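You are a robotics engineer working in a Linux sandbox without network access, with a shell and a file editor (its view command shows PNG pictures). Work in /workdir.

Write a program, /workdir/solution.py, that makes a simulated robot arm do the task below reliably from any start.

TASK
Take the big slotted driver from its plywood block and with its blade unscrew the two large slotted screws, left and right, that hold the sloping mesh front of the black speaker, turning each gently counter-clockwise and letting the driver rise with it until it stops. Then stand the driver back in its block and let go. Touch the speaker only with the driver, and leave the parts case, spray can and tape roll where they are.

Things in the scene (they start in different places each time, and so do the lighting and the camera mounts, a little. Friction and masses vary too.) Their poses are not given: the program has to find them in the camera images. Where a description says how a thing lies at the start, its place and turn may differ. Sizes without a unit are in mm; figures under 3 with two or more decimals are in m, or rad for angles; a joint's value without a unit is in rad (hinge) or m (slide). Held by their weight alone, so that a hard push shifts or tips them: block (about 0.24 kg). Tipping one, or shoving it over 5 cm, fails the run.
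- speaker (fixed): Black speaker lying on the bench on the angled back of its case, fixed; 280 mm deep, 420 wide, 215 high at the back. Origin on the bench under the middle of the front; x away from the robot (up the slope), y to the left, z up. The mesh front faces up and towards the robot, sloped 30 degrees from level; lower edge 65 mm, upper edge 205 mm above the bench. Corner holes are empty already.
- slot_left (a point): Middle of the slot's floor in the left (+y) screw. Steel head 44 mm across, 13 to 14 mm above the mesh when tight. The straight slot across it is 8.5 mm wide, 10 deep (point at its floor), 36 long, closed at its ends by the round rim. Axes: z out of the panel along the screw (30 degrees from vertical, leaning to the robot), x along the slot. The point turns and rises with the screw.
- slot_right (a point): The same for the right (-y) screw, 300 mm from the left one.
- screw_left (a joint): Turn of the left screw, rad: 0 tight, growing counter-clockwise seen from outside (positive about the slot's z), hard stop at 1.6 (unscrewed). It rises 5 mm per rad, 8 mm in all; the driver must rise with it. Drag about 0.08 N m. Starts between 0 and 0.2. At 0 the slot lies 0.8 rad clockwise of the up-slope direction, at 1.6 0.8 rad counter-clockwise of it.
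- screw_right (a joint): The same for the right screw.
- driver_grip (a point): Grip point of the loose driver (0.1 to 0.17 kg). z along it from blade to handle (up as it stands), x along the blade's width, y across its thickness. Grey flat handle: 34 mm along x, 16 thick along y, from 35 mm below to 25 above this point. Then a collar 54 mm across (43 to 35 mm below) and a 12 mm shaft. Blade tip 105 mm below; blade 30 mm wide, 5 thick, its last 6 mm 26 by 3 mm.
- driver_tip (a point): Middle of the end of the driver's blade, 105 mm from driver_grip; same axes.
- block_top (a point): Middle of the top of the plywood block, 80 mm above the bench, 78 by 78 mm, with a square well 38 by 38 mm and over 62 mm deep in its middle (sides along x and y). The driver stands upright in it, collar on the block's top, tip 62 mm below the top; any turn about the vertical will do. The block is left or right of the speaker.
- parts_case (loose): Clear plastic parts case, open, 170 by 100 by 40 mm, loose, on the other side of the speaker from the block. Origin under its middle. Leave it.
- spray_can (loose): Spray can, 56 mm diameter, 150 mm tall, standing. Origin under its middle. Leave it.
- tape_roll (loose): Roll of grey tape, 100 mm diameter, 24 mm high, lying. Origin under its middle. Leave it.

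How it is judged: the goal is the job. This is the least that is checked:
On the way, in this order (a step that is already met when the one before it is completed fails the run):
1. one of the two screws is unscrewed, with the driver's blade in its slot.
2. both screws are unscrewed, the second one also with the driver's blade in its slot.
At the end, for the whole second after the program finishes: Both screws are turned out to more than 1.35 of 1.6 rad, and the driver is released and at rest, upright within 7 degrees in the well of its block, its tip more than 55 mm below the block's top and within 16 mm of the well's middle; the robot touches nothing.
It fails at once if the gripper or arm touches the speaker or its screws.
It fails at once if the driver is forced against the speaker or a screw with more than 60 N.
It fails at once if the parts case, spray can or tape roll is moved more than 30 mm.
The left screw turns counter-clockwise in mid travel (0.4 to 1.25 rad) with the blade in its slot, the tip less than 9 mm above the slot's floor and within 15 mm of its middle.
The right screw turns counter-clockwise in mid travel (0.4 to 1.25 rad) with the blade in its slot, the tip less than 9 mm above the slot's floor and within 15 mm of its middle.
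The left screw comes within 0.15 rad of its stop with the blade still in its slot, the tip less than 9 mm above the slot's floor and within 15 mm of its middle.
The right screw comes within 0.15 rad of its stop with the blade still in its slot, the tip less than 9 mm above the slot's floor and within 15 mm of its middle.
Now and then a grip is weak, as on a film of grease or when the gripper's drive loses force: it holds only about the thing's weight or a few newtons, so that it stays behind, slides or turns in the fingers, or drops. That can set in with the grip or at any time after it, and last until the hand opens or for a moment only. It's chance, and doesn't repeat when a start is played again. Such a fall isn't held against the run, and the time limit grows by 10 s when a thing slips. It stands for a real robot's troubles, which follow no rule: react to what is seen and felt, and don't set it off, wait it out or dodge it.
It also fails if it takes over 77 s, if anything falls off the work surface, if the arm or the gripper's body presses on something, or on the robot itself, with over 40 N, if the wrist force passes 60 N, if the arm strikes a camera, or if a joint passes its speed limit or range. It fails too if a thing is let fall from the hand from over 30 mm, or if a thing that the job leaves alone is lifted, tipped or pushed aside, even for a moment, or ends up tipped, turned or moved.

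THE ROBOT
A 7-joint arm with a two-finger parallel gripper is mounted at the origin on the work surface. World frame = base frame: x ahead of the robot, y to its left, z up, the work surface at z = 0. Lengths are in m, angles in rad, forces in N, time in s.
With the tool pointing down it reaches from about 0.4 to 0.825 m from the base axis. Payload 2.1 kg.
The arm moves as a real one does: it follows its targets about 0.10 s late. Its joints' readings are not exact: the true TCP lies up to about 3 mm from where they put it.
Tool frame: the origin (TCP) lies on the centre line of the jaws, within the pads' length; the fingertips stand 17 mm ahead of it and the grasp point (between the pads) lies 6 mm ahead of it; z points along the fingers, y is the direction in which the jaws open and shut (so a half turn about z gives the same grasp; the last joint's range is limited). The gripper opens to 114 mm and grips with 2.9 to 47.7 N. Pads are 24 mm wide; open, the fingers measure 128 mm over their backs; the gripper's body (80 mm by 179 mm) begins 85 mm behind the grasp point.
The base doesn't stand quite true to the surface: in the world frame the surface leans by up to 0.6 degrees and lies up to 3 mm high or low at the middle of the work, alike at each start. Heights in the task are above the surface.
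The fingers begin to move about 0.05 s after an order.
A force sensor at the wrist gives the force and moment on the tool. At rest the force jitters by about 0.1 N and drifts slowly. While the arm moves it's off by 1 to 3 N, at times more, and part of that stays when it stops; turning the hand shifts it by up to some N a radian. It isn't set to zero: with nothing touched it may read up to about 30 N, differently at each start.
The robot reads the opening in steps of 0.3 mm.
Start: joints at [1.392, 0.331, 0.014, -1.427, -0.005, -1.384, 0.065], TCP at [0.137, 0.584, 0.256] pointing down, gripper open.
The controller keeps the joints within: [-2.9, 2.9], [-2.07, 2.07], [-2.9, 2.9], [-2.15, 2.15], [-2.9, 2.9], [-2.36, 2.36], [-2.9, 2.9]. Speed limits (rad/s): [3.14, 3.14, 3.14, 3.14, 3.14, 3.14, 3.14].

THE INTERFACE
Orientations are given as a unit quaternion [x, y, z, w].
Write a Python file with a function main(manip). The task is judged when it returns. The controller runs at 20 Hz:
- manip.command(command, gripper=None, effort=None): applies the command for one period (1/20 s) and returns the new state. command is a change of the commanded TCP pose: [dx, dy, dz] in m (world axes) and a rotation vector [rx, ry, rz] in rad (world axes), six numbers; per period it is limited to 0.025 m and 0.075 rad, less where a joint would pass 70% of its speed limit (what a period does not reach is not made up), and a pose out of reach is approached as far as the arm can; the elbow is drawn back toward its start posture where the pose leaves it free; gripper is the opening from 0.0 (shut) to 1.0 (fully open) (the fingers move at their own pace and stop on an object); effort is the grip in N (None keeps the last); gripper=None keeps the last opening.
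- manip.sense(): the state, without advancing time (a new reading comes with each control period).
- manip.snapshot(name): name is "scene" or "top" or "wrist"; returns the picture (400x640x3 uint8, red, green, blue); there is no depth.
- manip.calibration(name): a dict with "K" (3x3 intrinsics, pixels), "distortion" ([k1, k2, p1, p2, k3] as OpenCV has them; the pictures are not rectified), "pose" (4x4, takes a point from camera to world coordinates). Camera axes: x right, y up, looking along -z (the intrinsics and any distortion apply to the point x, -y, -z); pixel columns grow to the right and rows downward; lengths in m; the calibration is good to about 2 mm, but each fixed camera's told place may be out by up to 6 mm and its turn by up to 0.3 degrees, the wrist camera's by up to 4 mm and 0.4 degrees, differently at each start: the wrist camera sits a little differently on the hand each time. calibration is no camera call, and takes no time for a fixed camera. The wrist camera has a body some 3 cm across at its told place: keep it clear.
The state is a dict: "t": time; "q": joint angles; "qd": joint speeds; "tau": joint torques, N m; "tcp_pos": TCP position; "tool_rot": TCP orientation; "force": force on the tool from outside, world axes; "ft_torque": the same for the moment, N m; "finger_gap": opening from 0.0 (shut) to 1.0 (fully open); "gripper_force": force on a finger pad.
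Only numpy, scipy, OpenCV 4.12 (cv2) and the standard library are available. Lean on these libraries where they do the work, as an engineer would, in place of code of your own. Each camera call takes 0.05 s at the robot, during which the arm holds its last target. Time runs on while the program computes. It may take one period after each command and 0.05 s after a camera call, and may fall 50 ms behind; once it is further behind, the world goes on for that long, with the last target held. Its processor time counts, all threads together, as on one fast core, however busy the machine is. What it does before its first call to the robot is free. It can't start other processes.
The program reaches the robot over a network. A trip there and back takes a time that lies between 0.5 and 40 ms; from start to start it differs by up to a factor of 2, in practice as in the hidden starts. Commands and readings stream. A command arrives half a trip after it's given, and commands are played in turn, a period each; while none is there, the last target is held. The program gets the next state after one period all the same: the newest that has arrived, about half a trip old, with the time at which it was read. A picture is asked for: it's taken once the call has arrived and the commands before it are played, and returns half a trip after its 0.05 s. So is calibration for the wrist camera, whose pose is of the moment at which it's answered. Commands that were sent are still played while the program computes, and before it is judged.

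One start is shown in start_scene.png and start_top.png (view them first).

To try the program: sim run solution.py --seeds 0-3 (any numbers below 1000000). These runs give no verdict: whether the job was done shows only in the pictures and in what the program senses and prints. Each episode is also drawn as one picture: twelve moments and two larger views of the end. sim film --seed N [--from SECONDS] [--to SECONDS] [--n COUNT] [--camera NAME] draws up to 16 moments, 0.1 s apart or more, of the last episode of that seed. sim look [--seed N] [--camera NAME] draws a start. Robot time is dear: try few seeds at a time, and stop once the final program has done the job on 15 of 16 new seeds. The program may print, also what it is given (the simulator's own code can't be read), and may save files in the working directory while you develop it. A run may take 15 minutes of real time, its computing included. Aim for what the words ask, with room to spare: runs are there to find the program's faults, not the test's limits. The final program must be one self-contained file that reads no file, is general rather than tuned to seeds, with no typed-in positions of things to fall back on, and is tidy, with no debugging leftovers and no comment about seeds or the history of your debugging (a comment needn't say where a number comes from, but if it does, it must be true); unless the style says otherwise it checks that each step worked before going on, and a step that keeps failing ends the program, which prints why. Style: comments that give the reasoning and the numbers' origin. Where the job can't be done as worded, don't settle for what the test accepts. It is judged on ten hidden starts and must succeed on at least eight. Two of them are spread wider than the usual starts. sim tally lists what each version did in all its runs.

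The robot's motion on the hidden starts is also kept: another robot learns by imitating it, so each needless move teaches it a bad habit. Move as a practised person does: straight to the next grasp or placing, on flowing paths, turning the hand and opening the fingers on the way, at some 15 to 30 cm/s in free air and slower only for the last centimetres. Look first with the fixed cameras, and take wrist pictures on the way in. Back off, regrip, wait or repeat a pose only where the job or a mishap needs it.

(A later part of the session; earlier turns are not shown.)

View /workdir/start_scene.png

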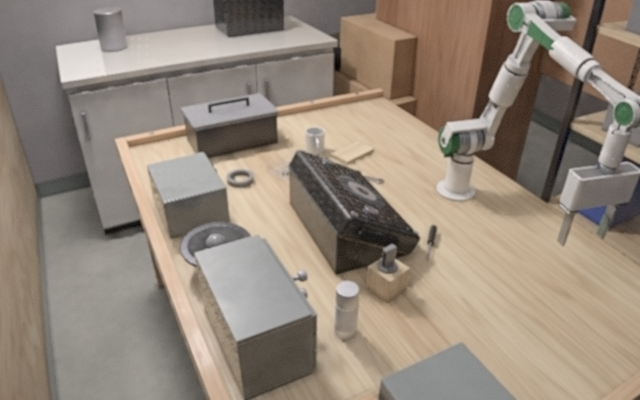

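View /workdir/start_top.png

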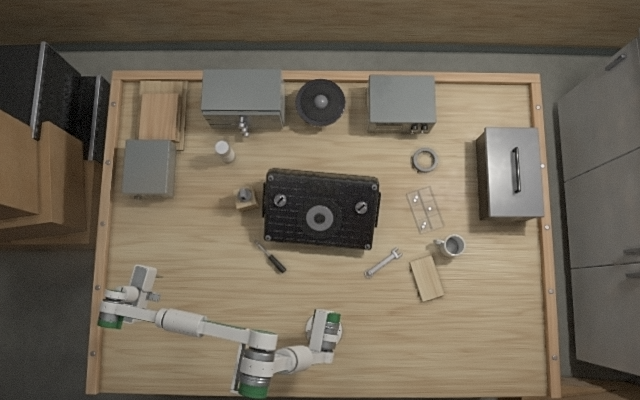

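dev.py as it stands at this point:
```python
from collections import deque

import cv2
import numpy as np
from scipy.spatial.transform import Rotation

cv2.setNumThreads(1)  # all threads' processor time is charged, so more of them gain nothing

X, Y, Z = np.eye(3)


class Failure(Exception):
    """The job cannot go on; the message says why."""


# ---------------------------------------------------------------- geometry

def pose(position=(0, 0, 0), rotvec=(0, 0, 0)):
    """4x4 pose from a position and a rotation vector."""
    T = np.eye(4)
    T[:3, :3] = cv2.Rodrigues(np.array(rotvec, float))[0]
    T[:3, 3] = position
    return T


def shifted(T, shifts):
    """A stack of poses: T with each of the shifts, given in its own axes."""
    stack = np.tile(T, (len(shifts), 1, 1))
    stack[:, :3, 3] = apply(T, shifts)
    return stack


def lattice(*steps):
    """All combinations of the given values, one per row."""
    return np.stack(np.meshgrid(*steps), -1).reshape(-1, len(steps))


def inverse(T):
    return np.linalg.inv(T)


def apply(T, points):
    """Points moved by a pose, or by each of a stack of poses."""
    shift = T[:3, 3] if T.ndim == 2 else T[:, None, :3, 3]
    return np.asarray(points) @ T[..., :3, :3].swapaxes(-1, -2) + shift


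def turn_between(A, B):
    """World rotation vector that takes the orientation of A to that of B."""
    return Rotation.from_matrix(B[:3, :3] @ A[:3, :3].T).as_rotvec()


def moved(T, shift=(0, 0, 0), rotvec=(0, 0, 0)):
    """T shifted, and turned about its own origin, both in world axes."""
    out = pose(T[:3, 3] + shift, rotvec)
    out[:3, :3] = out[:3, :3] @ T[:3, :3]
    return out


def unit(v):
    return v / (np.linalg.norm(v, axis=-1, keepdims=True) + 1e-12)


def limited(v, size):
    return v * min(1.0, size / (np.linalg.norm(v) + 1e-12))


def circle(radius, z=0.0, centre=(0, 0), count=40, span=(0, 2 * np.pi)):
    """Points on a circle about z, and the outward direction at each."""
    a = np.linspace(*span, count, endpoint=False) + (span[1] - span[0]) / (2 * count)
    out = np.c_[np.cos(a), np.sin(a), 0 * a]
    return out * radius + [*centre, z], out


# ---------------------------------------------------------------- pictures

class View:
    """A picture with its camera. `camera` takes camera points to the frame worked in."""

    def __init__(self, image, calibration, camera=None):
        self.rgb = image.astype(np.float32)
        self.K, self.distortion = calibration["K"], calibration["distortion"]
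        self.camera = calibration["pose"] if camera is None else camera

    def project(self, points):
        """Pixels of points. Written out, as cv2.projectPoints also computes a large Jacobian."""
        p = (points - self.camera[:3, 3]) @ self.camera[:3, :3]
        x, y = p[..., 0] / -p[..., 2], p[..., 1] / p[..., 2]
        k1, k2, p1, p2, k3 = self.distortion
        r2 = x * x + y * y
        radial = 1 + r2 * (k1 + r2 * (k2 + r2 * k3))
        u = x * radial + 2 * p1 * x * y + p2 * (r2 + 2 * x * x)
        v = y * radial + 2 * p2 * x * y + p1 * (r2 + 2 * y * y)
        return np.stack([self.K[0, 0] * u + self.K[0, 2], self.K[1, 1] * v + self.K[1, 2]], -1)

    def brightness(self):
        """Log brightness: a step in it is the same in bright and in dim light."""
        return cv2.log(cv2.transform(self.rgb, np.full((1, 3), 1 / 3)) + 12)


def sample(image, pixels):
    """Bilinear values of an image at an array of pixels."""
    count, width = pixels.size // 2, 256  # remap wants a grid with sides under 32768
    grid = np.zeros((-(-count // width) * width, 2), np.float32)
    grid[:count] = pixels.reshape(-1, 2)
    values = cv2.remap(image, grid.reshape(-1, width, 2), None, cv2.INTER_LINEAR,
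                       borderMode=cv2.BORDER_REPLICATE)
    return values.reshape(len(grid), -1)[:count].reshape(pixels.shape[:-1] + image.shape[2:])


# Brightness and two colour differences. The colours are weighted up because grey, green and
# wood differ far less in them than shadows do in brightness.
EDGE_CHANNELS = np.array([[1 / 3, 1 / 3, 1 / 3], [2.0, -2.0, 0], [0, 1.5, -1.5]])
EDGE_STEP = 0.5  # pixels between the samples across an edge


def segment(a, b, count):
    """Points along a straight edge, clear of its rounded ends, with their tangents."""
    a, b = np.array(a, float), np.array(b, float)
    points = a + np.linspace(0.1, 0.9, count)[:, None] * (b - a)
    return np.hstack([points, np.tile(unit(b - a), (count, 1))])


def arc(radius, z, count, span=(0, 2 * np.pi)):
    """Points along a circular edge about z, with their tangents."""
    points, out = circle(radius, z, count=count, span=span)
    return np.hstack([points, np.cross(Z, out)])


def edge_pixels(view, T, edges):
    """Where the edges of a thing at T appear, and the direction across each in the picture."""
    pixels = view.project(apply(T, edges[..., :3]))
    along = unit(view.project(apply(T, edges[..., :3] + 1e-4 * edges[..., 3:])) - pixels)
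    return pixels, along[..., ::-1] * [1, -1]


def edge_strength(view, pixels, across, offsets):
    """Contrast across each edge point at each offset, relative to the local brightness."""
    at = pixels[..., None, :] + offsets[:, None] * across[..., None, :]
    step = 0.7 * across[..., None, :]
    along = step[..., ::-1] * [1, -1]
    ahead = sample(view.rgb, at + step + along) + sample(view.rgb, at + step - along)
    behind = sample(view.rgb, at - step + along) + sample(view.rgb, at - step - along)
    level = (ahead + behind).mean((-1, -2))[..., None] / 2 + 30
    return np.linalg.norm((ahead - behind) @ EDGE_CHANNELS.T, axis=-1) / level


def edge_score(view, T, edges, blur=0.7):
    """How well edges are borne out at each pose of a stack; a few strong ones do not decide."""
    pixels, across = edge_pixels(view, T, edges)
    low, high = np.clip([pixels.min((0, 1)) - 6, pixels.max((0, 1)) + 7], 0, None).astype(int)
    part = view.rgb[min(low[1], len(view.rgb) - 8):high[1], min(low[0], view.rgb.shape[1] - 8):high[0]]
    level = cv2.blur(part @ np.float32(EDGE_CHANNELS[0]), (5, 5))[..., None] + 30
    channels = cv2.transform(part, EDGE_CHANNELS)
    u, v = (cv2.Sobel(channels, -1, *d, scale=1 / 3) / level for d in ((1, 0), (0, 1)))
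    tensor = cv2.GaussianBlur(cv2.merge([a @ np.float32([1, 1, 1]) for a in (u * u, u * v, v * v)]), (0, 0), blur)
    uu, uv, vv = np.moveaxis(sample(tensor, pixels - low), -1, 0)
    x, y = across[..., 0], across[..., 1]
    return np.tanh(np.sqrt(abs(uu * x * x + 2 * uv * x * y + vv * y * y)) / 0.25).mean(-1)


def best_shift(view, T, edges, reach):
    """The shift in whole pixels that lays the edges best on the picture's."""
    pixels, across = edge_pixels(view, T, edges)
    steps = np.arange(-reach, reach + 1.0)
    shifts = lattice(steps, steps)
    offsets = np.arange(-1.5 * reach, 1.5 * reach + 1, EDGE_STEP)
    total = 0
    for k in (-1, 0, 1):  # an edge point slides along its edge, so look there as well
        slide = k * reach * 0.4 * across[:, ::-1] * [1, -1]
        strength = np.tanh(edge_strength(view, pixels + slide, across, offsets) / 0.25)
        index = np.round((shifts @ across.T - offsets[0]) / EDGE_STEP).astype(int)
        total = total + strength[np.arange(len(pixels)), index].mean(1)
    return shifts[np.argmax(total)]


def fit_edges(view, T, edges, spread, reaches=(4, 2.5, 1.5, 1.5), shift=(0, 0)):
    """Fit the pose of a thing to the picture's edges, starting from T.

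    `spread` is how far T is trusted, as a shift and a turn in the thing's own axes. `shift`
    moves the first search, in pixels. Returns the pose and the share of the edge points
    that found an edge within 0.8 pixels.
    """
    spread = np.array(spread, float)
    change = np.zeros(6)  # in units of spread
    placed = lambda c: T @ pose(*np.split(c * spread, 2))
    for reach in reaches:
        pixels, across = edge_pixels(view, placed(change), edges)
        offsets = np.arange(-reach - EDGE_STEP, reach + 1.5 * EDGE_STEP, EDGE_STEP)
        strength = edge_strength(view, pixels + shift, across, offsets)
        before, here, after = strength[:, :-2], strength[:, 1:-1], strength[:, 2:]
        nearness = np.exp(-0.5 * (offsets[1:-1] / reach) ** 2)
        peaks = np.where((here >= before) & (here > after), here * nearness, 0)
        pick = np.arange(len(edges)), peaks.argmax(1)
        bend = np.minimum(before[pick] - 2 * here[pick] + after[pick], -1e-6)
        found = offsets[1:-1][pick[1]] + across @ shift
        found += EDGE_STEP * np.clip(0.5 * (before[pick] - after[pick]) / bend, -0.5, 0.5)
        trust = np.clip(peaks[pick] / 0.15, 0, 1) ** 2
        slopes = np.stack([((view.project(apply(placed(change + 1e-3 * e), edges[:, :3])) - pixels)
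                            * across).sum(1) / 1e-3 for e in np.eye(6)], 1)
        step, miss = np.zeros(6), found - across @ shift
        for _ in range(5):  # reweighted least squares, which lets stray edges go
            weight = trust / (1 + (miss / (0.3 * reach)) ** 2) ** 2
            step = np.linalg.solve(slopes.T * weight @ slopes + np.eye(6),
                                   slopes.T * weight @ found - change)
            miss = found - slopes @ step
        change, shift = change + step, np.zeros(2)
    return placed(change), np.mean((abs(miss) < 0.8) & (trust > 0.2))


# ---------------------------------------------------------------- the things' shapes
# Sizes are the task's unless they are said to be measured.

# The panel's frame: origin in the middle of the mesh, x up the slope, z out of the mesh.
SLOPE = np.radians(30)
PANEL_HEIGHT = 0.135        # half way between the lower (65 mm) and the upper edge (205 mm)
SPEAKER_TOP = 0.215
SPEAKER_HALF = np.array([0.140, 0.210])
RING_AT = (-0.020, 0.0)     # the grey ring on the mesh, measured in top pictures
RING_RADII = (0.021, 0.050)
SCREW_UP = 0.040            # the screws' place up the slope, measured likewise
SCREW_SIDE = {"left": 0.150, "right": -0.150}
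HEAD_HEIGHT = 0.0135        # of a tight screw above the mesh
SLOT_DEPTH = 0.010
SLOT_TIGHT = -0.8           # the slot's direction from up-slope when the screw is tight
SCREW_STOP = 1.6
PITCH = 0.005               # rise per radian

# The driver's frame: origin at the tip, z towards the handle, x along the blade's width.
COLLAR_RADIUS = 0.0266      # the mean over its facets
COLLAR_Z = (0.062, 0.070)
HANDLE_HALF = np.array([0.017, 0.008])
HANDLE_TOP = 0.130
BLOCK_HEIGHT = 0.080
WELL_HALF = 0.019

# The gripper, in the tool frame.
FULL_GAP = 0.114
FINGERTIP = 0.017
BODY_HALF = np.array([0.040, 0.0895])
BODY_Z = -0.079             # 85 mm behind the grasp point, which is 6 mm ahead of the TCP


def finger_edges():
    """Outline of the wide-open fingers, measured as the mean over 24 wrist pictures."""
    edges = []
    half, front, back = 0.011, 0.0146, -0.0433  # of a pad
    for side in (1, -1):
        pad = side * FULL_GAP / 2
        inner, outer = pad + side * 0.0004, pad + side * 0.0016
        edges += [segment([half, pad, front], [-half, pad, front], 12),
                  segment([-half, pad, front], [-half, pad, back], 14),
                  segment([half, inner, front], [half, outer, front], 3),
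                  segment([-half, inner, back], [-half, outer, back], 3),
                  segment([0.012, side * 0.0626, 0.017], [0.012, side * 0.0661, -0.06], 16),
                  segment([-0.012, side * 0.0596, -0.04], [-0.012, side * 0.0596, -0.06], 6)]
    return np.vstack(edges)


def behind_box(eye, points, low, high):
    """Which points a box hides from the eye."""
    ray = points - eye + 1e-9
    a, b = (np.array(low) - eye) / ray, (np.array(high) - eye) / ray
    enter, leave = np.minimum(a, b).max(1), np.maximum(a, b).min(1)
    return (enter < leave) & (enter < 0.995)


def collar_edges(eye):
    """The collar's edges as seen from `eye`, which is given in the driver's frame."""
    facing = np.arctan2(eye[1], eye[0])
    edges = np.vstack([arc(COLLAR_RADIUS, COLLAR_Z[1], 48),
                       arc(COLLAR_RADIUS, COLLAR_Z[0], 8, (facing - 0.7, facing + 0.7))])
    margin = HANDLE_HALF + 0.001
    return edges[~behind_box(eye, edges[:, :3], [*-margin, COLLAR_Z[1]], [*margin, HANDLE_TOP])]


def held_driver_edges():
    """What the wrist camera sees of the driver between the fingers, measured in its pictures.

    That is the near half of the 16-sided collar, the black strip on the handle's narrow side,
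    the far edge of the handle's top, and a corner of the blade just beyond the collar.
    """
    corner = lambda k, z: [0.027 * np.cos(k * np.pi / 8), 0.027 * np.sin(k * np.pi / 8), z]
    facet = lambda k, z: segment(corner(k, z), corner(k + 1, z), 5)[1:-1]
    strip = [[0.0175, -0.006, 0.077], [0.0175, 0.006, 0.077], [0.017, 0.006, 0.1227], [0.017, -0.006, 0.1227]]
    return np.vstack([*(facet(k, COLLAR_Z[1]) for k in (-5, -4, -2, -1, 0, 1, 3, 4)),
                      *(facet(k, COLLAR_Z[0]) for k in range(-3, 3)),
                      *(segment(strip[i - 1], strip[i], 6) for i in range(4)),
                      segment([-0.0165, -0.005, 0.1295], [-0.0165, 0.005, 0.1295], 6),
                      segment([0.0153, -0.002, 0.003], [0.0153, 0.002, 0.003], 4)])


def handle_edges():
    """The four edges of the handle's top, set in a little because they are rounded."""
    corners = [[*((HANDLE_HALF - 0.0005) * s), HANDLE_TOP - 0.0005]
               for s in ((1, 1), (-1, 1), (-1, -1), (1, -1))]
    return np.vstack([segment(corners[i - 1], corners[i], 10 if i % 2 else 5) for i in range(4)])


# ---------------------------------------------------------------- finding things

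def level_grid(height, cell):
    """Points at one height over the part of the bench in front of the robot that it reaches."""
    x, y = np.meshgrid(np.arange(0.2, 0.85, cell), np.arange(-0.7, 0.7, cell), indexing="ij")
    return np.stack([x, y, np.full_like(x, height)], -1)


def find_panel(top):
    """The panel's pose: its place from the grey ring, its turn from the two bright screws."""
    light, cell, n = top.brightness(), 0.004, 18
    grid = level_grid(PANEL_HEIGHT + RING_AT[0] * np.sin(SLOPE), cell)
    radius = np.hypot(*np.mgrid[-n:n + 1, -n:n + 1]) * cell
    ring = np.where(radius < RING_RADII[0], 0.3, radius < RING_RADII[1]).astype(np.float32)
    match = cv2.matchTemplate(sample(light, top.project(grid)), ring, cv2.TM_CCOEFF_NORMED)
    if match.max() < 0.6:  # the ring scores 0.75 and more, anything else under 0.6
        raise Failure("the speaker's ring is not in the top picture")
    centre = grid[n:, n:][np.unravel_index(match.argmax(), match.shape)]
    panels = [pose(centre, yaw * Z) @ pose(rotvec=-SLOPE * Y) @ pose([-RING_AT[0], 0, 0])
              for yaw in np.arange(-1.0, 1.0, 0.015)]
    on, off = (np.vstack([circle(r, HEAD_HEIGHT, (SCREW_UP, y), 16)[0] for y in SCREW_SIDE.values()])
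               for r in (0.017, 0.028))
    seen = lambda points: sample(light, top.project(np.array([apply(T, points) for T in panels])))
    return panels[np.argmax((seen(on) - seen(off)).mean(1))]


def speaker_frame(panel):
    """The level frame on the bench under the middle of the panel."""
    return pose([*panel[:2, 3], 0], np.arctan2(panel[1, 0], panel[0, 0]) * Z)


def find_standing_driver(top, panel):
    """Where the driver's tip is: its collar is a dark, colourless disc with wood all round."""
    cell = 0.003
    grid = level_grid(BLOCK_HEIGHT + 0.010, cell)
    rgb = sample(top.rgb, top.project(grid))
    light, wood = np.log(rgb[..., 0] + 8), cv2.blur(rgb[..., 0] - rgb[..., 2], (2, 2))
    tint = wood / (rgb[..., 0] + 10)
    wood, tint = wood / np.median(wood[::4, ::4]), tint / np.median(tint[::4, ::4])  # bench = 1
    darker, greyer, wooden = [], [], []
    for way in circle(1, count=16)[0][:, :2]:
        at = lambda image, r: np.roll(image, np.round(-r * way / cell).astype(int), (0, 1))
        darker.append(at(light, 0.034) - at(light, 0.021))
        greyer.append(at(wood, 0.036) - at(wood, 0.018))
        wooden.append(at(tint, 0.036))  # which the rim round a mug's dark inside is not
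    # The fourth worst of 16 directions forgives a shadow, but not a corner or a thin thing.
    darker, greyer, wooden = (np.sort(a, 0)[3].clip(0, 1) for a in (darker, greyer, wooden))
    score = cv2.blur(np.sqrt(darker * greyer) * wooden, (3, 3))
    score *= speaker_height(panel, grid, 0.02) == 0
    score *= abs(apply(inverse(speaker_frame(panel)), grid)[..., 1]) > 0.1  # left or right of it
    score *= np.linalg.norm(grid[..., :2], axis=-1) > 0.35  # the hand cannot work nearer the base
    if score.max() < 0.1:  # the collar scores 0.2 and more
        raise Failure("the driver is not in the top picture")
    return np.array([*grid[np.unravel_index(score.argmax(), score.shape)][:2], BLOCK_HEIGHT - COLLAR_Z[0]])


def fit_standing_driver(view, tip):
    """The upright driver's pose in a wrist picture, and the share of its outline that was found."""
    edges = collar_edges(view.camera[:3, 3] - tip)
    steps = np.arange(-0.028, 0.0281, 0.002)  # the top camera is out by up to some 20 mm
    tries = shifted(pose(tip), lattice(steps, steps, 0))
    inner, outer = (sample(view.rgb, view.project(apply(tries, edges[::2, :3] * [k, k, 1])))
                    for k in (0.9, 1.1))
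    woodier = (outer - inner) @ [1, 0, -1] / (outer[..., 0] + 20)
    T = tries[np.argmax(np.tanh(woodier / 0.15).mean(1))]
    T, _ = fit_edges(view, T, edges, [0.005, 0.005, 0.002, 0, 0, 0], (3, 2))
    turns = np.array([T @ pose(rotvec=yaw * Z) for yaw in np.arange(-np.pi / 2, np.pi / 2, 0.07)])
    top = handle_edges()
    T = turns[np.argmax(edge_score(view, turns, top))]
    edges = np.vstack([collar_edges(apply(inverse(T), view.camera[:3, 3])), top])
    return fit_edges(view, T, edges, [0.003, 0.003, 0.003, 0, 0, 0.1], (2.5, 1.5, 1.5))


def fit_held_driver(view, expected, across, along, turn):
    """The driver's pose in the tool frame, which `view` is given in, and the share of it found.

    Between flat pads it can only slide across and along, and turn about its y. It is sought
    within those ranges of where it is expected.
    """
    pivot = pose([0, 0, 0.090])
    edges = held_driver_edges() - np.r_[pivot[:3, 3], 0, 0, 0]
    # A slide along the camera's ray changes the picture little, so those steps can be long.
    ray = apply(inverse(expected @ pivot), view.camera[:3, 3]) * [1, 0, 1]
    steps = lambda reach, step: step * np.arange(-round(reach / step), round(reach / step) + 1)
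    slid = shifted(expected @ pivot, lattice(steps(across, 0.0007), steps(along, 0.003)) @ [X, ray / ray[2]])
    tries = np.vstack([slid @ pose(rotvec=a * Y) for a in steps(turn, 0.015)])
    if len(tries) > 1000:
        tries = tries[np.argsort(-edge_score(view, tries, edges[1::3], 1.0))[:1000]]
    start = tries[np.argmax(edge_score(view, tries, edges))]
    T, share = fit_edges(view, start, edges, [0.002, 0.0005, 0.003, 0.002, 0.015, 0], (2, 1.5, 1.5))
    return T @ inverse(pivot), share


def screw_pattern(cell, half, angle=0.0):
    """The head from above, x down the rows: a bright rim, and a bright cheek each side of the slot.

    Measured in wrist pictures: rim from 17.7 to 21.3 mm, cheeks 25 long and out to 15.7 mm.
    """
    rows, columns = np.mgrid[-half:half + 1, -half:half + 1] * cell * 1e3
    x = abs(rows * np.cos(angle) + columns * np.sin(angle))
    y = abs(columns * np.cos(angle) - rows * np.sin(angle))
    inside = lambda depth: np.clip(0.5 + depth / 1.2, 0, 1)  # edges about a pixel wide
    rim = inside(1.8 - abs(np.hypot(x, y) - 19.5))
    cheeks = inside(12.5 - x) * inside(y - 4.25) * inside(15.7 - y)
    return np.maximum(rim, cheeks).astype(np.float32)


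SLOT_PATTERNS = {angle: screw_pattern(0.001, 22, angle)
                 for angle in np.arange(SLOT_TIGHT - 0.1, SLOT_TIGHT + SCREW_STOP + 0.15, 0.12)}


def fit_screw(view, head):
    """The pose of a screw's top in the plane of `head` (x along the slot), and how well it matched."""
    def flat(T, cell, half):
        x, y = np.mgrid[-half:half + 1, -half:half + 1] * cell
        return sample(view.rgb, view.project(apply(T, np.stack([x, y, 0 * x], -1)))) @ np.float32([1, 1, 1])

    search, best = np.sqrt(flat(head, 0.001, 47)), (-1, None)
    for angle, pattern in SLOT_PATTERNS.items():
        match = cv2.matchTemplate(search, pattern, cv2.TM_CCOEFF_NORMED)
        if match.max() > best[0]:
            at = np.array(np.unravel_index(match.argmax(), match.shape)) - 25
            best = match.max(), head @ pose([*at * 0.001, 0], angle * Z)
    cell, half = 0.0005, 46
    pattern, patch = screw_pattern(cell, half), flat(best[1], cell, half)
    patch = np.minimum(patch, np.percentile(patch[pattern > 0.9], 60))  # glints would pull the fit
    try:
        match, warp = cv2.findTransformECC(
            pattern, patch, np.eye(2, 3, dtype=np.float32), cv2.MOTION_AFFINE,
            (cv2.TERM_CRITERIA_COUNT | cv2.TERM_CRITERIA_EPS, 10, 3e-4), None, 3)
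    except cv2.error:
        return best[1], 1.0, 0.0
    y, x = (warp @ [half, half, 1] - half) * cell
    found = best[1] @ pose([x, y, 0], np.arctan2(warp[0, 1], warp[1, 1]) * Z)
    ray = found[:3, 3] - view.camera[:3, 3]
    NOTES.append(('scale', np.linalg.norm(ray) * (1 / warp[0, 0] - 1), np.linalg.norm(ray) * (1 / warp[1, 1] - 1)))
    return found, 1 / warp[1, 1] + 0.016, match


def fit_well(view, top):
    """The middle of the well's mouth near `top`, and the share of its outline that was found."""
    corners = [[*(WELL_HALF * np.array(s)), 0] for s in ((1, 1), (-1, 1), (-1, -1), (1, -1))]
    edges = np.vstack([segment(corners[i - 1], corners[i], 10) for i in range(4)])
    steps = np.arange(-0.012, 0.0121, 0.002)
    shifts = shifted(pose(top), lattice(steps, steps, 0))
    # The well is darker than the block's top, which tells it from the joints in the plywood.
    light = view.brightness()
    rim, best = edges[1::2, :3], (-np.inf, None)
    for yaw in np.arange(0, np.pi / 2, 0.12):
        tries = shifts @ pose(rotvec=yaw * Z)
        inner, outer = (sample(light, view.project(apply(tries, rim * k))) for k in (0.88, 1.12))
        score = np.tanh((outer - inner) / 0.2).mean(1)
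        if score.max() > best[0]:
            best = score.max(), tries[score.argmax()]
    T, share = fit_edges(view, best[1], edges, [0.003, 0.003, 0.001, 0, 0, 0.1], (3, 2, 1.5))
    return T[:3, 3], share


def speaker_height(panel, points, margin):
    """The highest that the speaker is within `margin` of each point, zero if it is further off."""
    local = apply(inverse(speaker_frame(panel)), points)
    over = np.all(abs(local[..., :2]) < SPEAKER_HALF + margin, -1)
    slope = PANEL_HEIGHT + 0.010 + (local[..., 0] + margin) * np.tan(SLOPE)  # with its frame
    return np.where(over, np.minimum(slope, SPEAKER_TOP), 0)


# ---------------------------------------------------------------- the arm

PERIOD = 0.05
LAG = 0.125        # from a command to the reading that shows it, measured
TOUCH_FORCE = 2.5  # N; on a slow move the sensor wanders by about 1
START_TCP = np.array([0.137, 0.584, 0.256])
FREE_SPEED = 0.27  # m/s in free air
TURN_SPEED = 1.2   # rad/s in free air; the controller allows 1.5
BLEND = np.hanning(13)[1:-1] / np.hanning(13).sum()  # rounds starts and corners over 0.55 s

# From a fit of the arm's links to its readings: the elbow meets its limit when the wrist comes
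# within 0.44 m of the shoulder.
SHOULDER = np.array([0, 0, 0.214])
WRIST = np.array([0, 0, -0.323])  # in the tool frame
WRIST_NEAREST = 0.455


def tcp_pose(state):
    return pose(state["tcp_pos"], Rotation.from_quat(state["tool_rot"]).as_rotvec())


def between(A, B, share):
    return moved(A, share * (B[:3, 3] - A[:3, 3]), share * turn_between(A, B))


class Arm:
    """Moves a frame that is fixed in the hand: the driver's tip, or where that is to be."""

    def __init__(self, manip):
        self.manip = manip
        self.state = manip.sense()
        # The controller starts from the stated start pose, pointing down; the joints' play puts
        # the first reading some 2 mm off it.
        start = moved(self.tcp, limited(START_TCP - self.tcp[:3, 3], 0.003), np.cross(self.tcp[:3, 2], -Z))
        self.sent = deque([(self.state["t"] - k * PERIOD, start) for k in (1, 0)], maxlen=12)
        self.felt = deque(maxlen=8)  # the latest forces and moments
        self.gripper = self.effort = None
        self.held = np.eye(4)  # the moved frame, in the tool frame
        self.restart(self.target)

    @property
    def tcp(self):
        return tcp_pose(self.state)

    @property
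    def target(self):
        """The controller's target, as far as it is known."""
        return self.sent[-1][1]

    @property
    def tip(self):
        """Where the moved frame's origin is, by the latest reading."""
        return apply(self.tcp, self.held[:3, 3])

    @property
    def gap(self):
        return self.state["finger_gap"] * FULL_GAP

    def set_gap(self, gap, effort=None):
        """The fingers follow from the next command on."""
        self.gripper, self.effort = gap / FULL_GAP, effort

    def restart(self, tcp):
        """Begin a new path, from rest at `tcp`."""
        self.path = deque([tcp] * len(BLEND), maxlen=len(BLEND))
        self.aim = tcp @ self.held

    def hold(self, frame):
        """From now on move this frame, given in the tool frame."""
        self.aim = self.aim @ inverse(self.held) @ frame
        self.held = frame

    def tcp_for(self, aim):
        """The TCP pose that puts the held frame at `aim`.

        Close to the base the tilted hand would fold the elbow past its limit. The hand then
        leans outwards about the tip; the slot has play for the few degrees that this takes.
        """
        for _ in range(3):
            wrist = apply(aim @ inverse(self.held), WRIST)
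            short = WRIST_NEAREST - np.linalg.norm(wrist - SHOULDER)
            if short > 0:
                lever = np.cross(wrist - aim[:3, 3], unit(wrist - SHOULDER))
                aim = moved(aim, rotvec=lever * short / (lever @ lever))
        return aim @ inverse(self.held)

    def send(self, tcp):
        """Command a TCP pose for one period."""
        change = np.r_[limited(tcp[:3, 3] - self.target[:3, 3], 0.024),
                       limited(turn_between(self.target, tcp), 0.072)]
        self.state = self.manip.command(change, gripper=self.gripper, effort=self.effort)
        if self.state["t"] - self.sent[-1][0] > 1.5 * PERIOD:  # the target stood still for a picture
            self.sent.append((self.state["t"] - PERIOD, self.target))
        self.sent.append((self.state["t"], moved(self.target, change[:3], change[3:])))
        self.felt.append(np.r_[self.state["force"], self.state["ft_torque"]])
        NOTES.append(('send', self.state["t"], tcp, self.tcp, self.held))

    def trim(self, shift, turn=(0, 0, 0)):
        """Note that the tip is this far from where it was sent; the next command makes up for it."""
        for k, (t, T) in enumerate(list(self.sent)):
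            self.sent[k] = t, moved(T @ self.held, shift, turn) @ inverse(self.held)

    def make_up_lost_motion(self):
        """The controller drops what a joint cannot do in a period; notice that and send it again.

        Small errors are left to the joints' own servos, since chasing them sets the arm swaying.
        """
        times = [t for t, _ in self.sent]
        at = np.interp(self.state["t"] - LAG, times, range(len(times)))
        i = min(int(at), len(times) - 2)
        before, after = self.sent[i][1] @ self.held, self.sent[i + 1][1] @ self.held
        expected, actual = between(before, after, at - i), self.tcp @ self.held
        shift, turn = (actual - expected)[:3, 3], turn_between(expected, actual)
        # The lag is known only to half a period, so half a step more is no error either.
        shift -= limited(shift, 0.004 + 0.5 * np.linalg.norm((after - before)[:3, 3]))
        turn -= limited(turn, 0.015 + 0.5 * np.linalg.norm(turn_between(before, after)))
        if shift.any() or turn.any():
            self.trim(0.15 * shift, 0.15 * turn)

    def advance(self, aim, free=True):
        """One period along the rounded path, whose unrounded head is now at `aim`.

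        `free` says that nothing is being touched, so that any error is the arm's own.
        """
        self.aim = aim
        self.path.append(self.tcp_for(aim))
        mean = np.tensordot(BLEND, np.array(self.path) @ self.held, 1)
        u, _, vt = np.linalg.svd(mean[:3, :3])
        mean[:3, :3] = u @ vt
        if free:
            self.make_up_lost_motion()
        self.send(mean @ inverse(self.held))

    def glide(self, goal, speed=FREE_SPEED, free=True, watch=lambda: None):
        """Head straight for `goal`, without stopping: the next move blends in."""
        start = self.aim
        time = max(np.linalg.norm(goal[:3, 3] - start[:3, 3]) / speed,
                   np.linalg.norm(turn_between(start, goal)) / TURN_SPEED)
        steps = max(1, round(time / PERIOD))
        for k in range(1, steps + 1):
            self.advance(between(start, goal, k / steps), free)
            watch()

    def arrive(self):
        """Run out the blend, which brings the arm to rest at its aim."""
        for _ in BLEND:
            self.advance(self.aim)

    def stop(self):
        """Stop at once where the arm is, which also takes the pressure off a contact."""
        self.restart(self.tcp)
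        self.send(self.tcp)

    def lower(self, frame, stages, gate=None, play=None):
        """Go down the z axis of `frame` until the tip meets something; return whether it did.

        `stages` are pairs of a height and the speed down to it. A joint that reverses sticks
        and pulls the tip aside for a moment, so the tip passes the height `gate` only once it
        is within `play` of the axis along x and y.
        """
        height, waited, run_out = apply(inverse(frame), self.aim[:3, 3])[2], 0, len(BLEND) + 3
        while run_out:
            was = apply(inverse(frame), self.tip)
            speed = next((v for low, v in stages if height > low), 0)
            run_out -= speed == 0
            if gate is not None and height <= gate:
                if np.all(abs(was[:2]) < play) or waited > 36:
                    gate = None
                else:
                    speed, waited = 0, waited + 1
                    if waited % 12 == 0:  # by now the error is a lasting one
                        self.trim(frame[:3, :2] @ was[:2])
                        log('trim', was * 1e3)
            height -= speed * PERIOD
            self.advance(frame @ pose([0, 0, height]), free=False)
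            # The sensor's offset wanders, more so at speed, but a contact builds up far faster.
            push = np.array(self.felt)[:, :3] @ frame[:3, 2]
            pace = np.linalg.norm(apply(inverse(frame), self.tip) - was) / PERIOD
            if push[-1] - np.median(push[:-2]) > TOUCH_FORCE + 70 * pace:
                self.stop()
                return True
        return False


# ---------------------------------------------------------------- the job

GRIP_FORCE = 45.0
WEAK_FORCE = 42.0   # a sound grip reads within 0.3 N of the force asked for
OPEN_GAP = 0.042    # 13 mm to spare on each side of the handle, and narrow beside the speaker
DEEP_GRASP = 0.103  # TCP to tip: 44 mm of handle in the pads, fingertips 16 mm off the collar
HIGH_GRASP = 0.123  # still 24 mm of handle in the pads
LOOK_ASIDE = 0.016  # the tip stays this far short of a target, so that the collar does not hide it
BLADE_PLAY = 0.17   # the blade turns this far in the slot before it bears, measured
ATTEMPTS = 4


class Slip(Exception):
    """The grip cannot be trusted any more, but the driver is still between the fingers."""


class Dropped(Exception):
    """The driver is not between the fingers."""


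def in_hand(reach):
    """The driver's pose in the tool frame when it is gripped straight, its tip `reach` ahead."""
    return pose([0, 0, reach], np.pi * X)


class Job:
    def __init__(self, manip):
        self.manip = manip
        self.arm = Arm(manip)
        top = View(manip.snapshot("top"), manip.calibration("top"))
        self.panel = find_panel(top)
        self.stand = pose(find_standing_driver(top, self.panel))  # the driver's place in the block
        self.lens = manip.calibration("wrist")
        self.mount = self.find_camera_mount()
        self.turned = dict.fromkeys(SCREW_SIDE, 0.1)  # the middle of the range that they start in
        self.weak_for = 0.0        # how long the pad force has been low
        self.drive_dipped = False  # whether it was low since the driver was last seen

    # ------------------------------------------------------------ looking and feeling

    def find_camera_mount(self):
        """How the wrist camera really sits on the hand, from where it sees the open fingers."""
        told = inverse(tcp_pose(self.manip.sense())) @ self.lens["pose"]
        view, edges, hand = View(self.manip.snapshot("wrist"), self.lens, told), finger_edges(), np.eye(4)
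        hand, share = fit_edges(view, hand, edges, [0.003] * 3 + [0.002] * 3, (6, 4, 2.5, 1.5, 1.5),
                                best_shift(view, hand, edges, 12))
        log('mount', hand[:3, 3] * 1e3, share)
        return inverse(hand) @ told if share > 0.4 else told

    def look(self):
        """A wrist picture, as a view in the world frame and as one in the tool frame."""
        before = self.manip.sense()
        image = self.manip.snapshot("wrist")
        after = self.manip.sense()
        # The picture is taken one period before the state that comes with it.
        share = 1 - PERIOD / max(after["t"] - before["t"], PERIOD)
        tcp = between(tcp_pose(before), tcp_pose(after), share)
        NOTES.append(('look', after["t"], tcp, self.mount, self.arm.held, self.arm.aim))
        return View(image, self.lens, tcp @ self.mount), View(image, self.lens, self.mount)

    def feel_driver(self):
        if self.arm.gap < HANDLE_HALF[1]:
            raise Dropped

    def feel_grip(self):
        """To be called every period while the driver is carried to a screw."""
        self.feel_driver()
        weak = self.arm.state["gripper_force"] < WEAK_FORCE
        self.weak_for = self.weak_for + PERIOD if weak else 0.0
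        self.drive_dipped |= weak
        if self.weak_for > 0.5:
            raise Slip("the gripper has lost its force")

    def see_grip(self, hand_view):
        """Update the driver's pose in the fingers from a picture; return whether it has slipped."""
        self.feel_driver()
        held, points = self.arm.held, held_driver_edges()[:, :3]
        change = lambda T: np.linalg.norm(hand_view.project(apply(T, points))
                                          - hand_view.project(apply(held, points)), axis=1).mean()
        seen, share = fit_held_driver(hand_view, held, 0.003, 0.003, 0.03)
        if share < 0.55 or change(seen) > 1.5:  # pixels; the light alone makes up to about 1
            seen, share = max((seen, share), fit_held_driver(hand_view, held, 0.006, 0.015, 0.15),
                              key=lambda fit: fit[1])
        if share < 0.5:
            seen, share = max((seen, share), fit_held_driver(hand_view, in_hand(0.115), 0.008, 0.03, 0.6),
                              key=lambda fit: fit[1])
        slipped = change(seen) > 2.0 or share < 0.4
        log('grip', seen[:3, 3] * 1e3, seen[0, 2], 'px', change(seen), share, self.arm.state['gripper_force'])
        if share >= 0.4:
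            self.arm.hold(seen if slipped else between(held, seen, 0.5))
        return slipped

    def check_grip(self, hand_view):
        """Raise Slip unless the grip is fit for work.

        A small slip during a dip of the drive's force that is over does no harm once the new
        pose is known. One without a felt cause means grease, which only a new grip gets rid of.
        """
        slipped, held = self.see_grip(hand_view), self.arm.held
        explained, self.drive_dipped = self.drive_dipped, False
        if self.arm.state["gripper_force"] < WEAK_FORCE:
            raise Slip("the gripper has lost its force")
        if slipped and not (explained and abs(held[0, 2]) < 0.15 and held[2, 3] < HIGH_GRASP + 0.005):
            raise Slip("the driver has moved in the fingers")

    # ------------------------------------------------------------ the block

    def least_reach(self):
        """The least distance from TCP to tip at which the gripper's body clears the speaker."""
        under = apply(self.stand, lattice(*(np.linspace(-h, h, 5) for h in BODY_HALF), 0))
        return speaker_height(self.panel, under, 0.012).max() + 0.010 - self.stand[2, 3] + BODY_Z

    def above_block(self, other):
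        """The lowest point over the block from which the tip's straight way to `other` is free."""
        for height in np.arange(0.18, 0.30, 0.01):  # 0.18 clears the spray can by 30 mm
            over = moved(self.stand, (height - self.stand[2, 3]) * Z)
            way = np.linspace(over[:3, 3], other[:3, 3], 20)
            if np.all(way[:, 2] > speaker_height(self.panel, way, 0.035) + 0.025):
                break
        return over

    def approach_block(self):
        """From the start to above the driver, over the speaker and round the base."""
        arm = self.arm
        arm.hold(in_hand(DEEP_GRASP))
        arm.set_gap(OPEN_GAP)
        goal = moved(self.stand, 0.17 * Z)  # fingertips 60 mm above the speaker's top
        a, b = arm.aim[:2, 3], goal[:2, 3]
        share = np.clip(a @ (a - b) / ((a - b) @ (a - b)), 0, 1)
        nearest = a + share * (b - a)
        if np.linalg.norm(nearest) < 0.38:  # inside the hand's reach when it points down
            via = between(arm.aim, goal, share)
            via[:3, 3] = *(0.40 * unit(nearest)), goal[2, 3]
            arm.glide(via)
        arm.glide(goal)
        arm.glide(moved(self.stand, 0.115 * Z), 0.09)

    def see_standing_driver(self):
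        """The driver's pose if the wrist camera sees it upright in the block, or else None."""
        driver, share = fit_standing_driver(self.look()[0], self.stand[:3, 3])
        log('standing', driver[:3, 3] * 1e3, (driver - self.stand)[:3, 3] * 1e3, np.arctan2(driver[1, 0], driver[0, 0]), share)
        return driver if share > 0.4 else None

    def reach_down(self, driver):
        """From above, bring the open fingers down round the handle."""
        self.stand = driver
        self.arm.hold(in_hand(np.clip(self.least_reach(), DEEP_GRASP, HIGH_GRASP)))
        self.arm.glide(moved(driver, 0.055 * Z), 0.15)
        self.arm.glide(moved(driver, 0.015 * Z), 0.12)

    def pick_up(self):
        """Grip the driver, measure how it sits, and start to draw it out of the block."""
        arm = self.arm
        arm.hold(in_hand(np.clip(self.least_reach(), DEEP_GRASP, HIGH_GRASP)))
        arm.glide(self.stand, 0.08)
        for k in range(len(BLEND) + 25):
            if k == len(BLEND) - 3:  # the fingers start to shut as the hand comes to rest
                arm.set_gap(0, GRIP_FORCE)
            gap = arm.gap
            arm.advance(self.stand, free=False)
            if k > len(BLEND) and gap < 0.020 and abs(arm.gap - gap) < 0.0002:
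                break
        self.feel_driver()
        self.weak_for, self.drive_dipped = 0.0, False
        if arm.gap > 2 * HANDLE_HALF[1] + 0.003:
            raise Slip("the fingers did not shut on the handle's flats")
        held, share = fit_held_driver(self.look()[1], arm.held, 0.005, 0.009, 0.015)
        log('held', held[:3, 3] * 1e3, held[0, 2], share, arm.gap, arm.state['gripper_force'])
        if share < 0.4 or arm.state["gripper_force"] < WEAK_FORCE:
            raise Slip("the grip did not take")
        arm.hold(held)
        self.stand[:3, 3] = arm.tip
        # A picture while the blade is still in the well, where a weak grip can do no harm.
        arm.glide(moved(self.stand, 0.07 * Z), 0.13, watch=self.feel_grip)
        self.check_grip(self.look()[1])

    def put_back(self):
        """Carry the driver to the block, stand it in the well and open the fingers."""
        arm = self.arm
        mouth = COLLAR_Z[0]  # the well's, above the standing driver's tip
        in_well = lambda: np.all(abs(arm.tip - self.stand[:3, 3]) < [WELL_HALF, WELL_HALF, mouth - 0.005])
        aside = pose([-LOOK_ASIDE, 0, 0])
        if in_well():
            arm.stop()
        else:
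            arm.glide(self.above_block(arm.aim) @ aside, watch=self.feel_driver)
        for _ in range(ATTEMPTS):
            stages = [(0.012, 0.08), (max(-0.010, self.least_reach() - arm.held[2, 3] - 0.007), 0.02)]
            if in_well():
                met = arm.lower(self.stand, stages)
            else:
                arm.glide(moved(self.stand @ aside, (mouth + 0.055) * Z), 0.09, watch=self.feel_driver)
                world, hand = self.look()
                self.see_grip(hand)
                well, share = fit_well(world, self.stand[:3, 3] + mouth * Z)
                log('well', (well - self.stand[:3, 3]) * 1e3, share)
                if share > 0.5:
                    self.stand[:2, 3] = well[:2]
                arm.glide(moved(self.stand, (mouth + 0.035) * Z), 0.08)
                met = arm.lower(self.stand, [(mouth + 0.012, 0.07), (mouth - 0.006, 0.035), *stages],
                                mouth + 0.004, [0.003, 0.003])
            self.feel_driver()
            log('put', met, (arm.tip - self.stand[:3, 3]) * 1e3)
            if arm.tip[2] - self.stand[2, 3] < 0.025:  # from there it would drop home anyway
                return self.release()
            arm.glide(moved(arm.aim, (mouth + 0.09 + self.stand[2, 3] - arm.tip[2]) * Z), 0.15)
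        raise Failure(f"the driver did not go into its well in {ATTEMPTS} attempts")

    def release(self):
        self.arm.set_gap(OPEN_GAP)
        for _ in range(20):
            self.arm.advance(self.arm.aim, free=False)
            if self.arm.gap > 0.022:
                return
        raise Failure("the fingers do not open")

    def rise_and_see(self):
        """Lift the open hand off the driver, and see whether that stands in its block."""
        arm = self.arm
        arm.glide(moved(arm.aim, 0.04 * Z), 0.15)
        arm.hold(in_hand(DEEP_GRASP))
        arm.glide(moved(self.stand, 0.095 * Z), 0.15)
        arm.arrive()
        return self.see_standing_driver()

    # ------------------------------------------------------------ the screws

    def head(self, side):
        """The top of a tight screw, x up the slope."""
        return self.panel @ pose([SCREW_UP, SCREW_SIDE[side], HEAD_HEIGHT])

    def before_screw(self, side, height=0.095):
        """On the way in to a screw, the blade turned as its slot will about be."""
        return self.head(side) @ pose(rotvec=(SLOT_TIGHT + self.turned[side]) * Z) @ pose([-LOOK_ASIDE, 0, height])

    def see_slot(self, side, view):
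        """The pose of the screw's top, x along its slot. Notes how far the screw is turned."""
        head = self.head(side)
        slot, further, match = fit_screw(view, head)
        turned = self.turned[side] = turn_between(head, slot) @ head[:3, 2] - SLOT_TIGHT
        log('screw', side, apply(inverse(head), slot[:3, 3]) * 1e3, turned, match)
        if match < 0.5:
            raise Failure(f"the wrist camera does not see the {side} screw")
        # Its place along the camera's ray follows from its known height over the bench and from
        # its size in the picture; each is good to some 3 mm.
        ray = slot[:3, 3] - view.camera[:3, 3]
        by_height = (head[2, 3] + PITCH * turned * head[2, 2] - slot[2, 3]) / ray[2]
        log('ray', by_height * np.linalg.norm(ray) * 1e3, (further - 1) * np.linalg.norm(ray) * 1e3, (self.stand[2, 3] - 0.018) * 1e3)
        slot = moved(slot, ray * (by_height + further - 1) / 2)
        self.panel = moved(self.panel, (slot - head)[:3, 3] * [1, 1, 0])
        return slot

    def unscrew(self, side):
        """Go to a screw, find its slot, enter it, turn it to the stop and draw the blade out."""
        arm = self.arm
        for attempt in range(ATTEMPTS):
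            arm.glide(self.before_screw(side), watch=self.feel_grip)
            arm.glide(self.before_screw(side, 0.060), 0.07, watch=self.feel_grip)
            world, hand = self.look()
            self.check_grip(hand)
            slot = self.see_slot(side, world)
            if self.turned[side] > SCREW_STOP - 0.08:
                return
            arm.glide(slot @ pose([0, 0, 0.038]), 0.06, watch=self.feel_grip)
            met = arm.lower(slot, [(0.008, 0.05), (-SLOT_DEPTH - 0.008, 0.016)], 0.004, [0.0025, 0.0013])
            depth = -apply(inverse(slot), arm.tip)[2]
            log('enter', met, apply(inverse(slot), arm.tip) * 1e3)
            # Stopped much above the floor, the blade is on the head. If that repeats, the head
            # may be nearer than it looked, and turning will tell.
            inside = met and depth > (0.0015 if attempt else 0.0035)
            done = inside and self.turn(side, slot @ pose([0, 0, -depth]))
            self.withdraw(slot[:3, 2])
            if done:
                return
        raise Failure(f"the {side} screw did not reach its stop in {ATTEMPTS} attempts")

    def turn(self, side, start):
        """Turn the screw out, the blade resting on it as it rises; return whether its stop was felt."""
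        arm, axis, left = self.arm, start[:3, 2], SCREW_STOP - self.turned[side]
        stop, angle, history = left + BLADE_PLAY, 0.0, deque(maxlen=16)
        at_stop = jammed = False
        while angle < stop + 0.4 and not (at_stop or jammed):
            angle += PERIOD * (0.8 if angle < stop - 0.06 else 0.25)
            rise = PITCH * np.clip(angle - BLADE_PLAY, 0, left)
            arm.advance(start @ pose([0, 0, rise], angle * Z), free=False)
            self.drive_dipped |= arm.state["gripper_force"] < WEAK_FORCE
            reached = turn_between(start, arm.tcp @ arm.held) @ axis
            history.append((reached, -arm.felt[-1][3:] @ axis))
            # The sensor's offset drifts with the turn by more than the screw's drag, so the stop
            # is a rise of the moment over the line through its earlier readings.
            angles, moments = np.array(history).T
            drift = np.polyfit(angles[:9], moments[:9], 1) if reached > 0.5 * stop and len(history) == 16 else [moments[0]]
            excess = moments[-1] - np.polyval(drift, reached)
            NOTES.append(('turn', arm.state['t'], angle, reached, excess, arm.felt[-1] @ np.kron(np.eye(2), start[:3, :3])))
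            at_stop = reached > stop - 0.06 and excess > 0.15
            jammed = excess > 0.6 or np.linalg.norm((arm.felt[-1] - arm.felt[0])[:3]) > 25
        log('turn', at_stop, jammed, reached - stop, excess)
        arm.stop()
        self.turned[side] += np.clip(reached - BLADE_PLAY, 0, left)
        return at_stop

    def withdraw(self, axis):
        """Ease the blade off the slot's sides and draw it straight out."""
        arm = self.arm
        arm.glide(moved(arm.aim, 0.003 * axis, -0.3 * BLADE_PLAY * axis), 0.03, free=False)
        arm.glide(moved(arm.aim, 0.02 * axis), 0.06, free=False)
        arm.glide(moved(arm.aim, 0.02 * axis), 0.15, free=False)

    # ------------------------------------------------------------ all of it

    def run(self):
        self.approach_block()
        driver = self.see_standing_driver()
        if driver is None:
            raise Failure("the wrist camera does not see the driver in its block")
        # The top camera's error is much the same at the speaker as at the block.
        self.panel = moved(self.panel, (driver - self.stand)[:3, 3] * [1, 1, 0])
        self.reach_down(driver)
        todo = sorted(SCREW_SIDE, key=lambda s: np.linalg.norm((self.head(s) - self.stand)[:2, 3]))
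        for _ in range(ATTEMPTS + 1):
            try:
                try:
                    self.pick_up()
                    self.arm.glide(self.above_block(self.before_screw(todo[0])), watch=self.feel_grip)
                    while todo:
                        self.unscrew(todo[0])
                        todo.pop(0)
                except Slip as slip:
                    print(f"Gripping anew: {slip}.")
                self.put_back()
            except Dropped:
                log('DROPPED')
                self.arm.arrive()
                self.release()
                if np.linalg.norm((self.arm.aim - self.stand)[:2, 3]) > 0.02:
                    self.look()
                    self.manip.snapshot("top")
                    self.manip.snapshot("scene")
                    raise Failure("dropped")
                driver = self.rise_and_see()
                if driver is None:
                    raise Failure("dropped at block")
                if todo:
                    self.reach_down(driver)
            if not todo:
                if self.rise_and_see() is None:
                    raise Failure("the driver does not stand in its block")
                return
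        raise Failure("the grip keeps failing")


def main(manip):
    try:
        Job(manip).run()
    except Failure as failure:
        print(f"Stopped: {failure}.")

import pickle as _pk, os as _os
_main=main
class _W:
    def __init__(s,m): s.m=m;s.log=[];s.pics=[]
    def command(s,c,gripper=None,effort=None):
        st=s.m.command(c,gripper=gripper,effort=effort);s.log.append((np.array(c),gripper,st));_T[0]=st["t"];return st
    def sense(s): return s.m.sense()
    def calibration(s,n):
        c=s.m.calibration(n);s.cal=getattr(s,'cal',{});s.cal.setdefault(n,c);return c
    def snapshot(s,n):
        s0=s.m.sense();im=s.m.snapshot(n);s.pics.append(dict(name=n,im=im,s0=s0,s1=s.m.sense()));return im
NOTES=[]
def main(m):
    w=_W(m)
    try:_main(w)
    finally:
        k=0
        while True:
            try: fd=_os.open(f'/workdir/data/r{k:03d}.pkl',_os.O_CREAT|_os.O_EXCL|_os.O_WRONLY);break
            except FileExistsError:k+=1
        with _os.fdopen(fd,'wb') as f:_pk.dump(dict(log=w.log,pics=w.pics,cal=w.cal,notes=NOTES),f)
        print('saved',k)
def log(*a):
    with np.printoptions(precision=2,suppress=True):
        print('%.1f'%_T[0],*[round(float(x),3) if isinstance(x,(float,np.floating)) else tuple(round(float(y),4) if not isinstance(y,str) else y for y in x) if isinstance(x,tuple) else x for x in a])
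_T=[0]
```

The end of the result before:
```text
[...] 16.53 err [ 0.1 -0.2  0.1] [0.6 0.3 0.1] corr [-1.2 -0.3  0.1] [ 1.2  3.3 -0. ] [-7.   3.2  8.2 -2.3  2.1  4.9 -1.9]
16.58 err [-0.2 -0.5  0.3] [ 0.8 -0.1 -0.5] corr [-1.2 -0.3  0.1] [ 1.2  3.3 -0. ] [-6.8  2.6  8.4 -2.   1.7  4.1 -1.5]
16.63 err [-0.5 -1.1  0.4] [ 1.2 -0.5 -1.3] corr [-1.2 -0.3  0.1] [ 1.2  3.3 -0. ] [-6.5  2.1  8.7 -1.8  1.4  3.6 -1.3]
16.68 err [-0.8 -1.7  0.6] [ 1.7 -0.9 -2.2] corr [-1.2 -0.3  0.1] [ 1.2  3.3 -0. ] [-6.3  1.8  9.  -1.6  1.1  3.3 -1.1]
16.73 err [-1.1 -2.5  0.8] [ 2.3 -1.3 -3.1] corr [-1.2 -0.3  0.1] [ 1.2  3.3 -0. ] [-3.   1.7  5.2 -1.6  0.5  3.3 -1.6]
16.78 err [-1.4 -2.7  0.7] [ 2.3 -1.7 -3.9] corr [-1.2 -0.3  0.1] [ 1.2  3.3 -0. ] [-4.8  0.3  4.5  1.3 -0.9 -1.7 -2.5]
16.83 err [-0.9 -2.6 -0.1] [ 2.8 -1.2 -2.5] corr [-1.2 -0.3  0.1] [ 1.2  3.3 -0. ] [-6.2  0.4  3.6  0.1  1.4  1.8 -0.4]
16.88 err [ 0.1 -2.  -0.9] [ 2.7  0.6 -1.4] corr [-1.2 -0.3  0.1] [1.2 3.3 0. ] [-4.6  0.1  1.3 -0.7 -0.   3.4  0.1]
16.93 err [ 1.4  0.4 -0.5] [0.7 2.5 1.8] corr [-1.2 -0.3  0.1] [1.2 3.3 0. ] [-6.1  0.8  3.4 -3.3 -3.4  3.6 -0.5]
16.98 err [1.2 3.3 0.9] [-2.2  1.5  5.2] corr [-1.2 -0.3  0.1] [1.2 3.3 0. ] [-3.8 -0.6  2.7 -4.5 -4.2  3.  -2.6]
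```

```bash
cd /workdir; cat > t21.py <<'E'
exec(open('dev.py').read());exec(open('dbg.py').read())
Q=[];T=[]
for k in range(5,41):
    try:r=pickle.load(open(f'data/r{k:03d}.pkl','rb'))
    except: continue
    q=np.array([s['q'] for c,g,s in r['log']]);t=np.array([tcp(s) for c,g,s in r['log']]);qd=np.array([s['qd'] for c,g,s in r['log']])
    d=np.linalg.norm(apply(t,WRIST[None])[:,0]-SHOULDER,axis=1)
    print(k,'q4min %.3f dmin %.3f'%(q[:,3].min(),d.min()),abs(qd).max(0))
    Q.append(q);T.append(d)
Q=np.vstack(Q);T=np.hstack(T)
for a in np.arange(-2.16,-1.7,.02):
    m=(Q[:,3]>a)&(Q[:,3]<a+.02)
    if m.any():print('%.2f'%a,m.sum(),T[m].min().round(4),T[m].max().round(4))
E
python3 t21.py; ls *.py
```

```text
5 q4min -2.029 dmin 0.508 [0.74 0.45 0.59 0.55 0.3  0.5  1.94]
6 q4min -2.129 dmin 0.453 [0.55 1.16 0.79 1.55 0.78 0.98 1.41]
7 q4min -2.022 dmin 0.510 [0.74 0.49 0.58 0.63 0.33 0.51 1.94]
8 q4min -2.037 dmin 0.478 [0.39 1.07 0.8  1.18 0.93 0.83 1.69]
9 q4min -2.061 dmin 0.504 [0.68 0.65 0.56 0.72 0.42 0.69 1.95]
10 q4min -2.089 dmin 0.473 [0.77 0.48 0.82 0.46 0.46 0.53 1.89]
11 q4min -1.981 dmin 0.505 [0.4  0.51 0.5  0.52 0.53 0.61 1.56]
12 q4min -2.037 dmin 0.509 [0.42 0.38 0.58 0.53 0.44 0.54 1.99]
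13 q4min -1.961 dmin 0.513 [0.44 0.54 0.49 0.49 0.58 0.56 1.47]
14 q4min -2.033 dmin 0.507 [0.68 0.64 0.51 0.68 0.33 0.65 1.83]
15 q4min -1.972 dmin 0.518 [0.79 0.47 0.5  0.46 0.31 0.51 1.88]
16 q4min -2.064 dmin 0.479 [0.86 0.53 0.65 0.5  0.42 0.47 1.88]
17 q4min -2.009 dmin 0.500 [0.7  0.65 0.49 0.83 0.32 0.53 1.77]
18 q4min -2.066 dmin 0.461 [0.38 0.53 0.54 0.72 0.5  0.49 0.88]
19 q4min -1.963 dmin 0.521 [0.73 0.5  0.43 0.56 0.28 0.49 1.81]
dbg.py
dev.py
devwrap.py
ex1.py
ex2.py
ex3.py
grab.py
t1.py
t10.py
t11.py
t12.py
t13.py
t14.py
t15.py
t16.py
t17.py
t18.py
t19.py
t2.py
t20.py
t21.py
t3.py
t4.py
t5.py
t6.py
t7.py
t8.py
t9.py
te.py
tn.py
tt.py
Traceback (most recent call last):
  File "/workdir/t21.py", line 7, in <module>
    d=np.linalg.norm(apply(t,WRIST[None])[:,0]-SHOULDER,axis=1)
                     ~~~~~^^^^^^^^^^^^^^^
  File "<string>", line 44, in apply
IndexError: too many indices for array: array is 1-dimensional, but 3 were indexed
```

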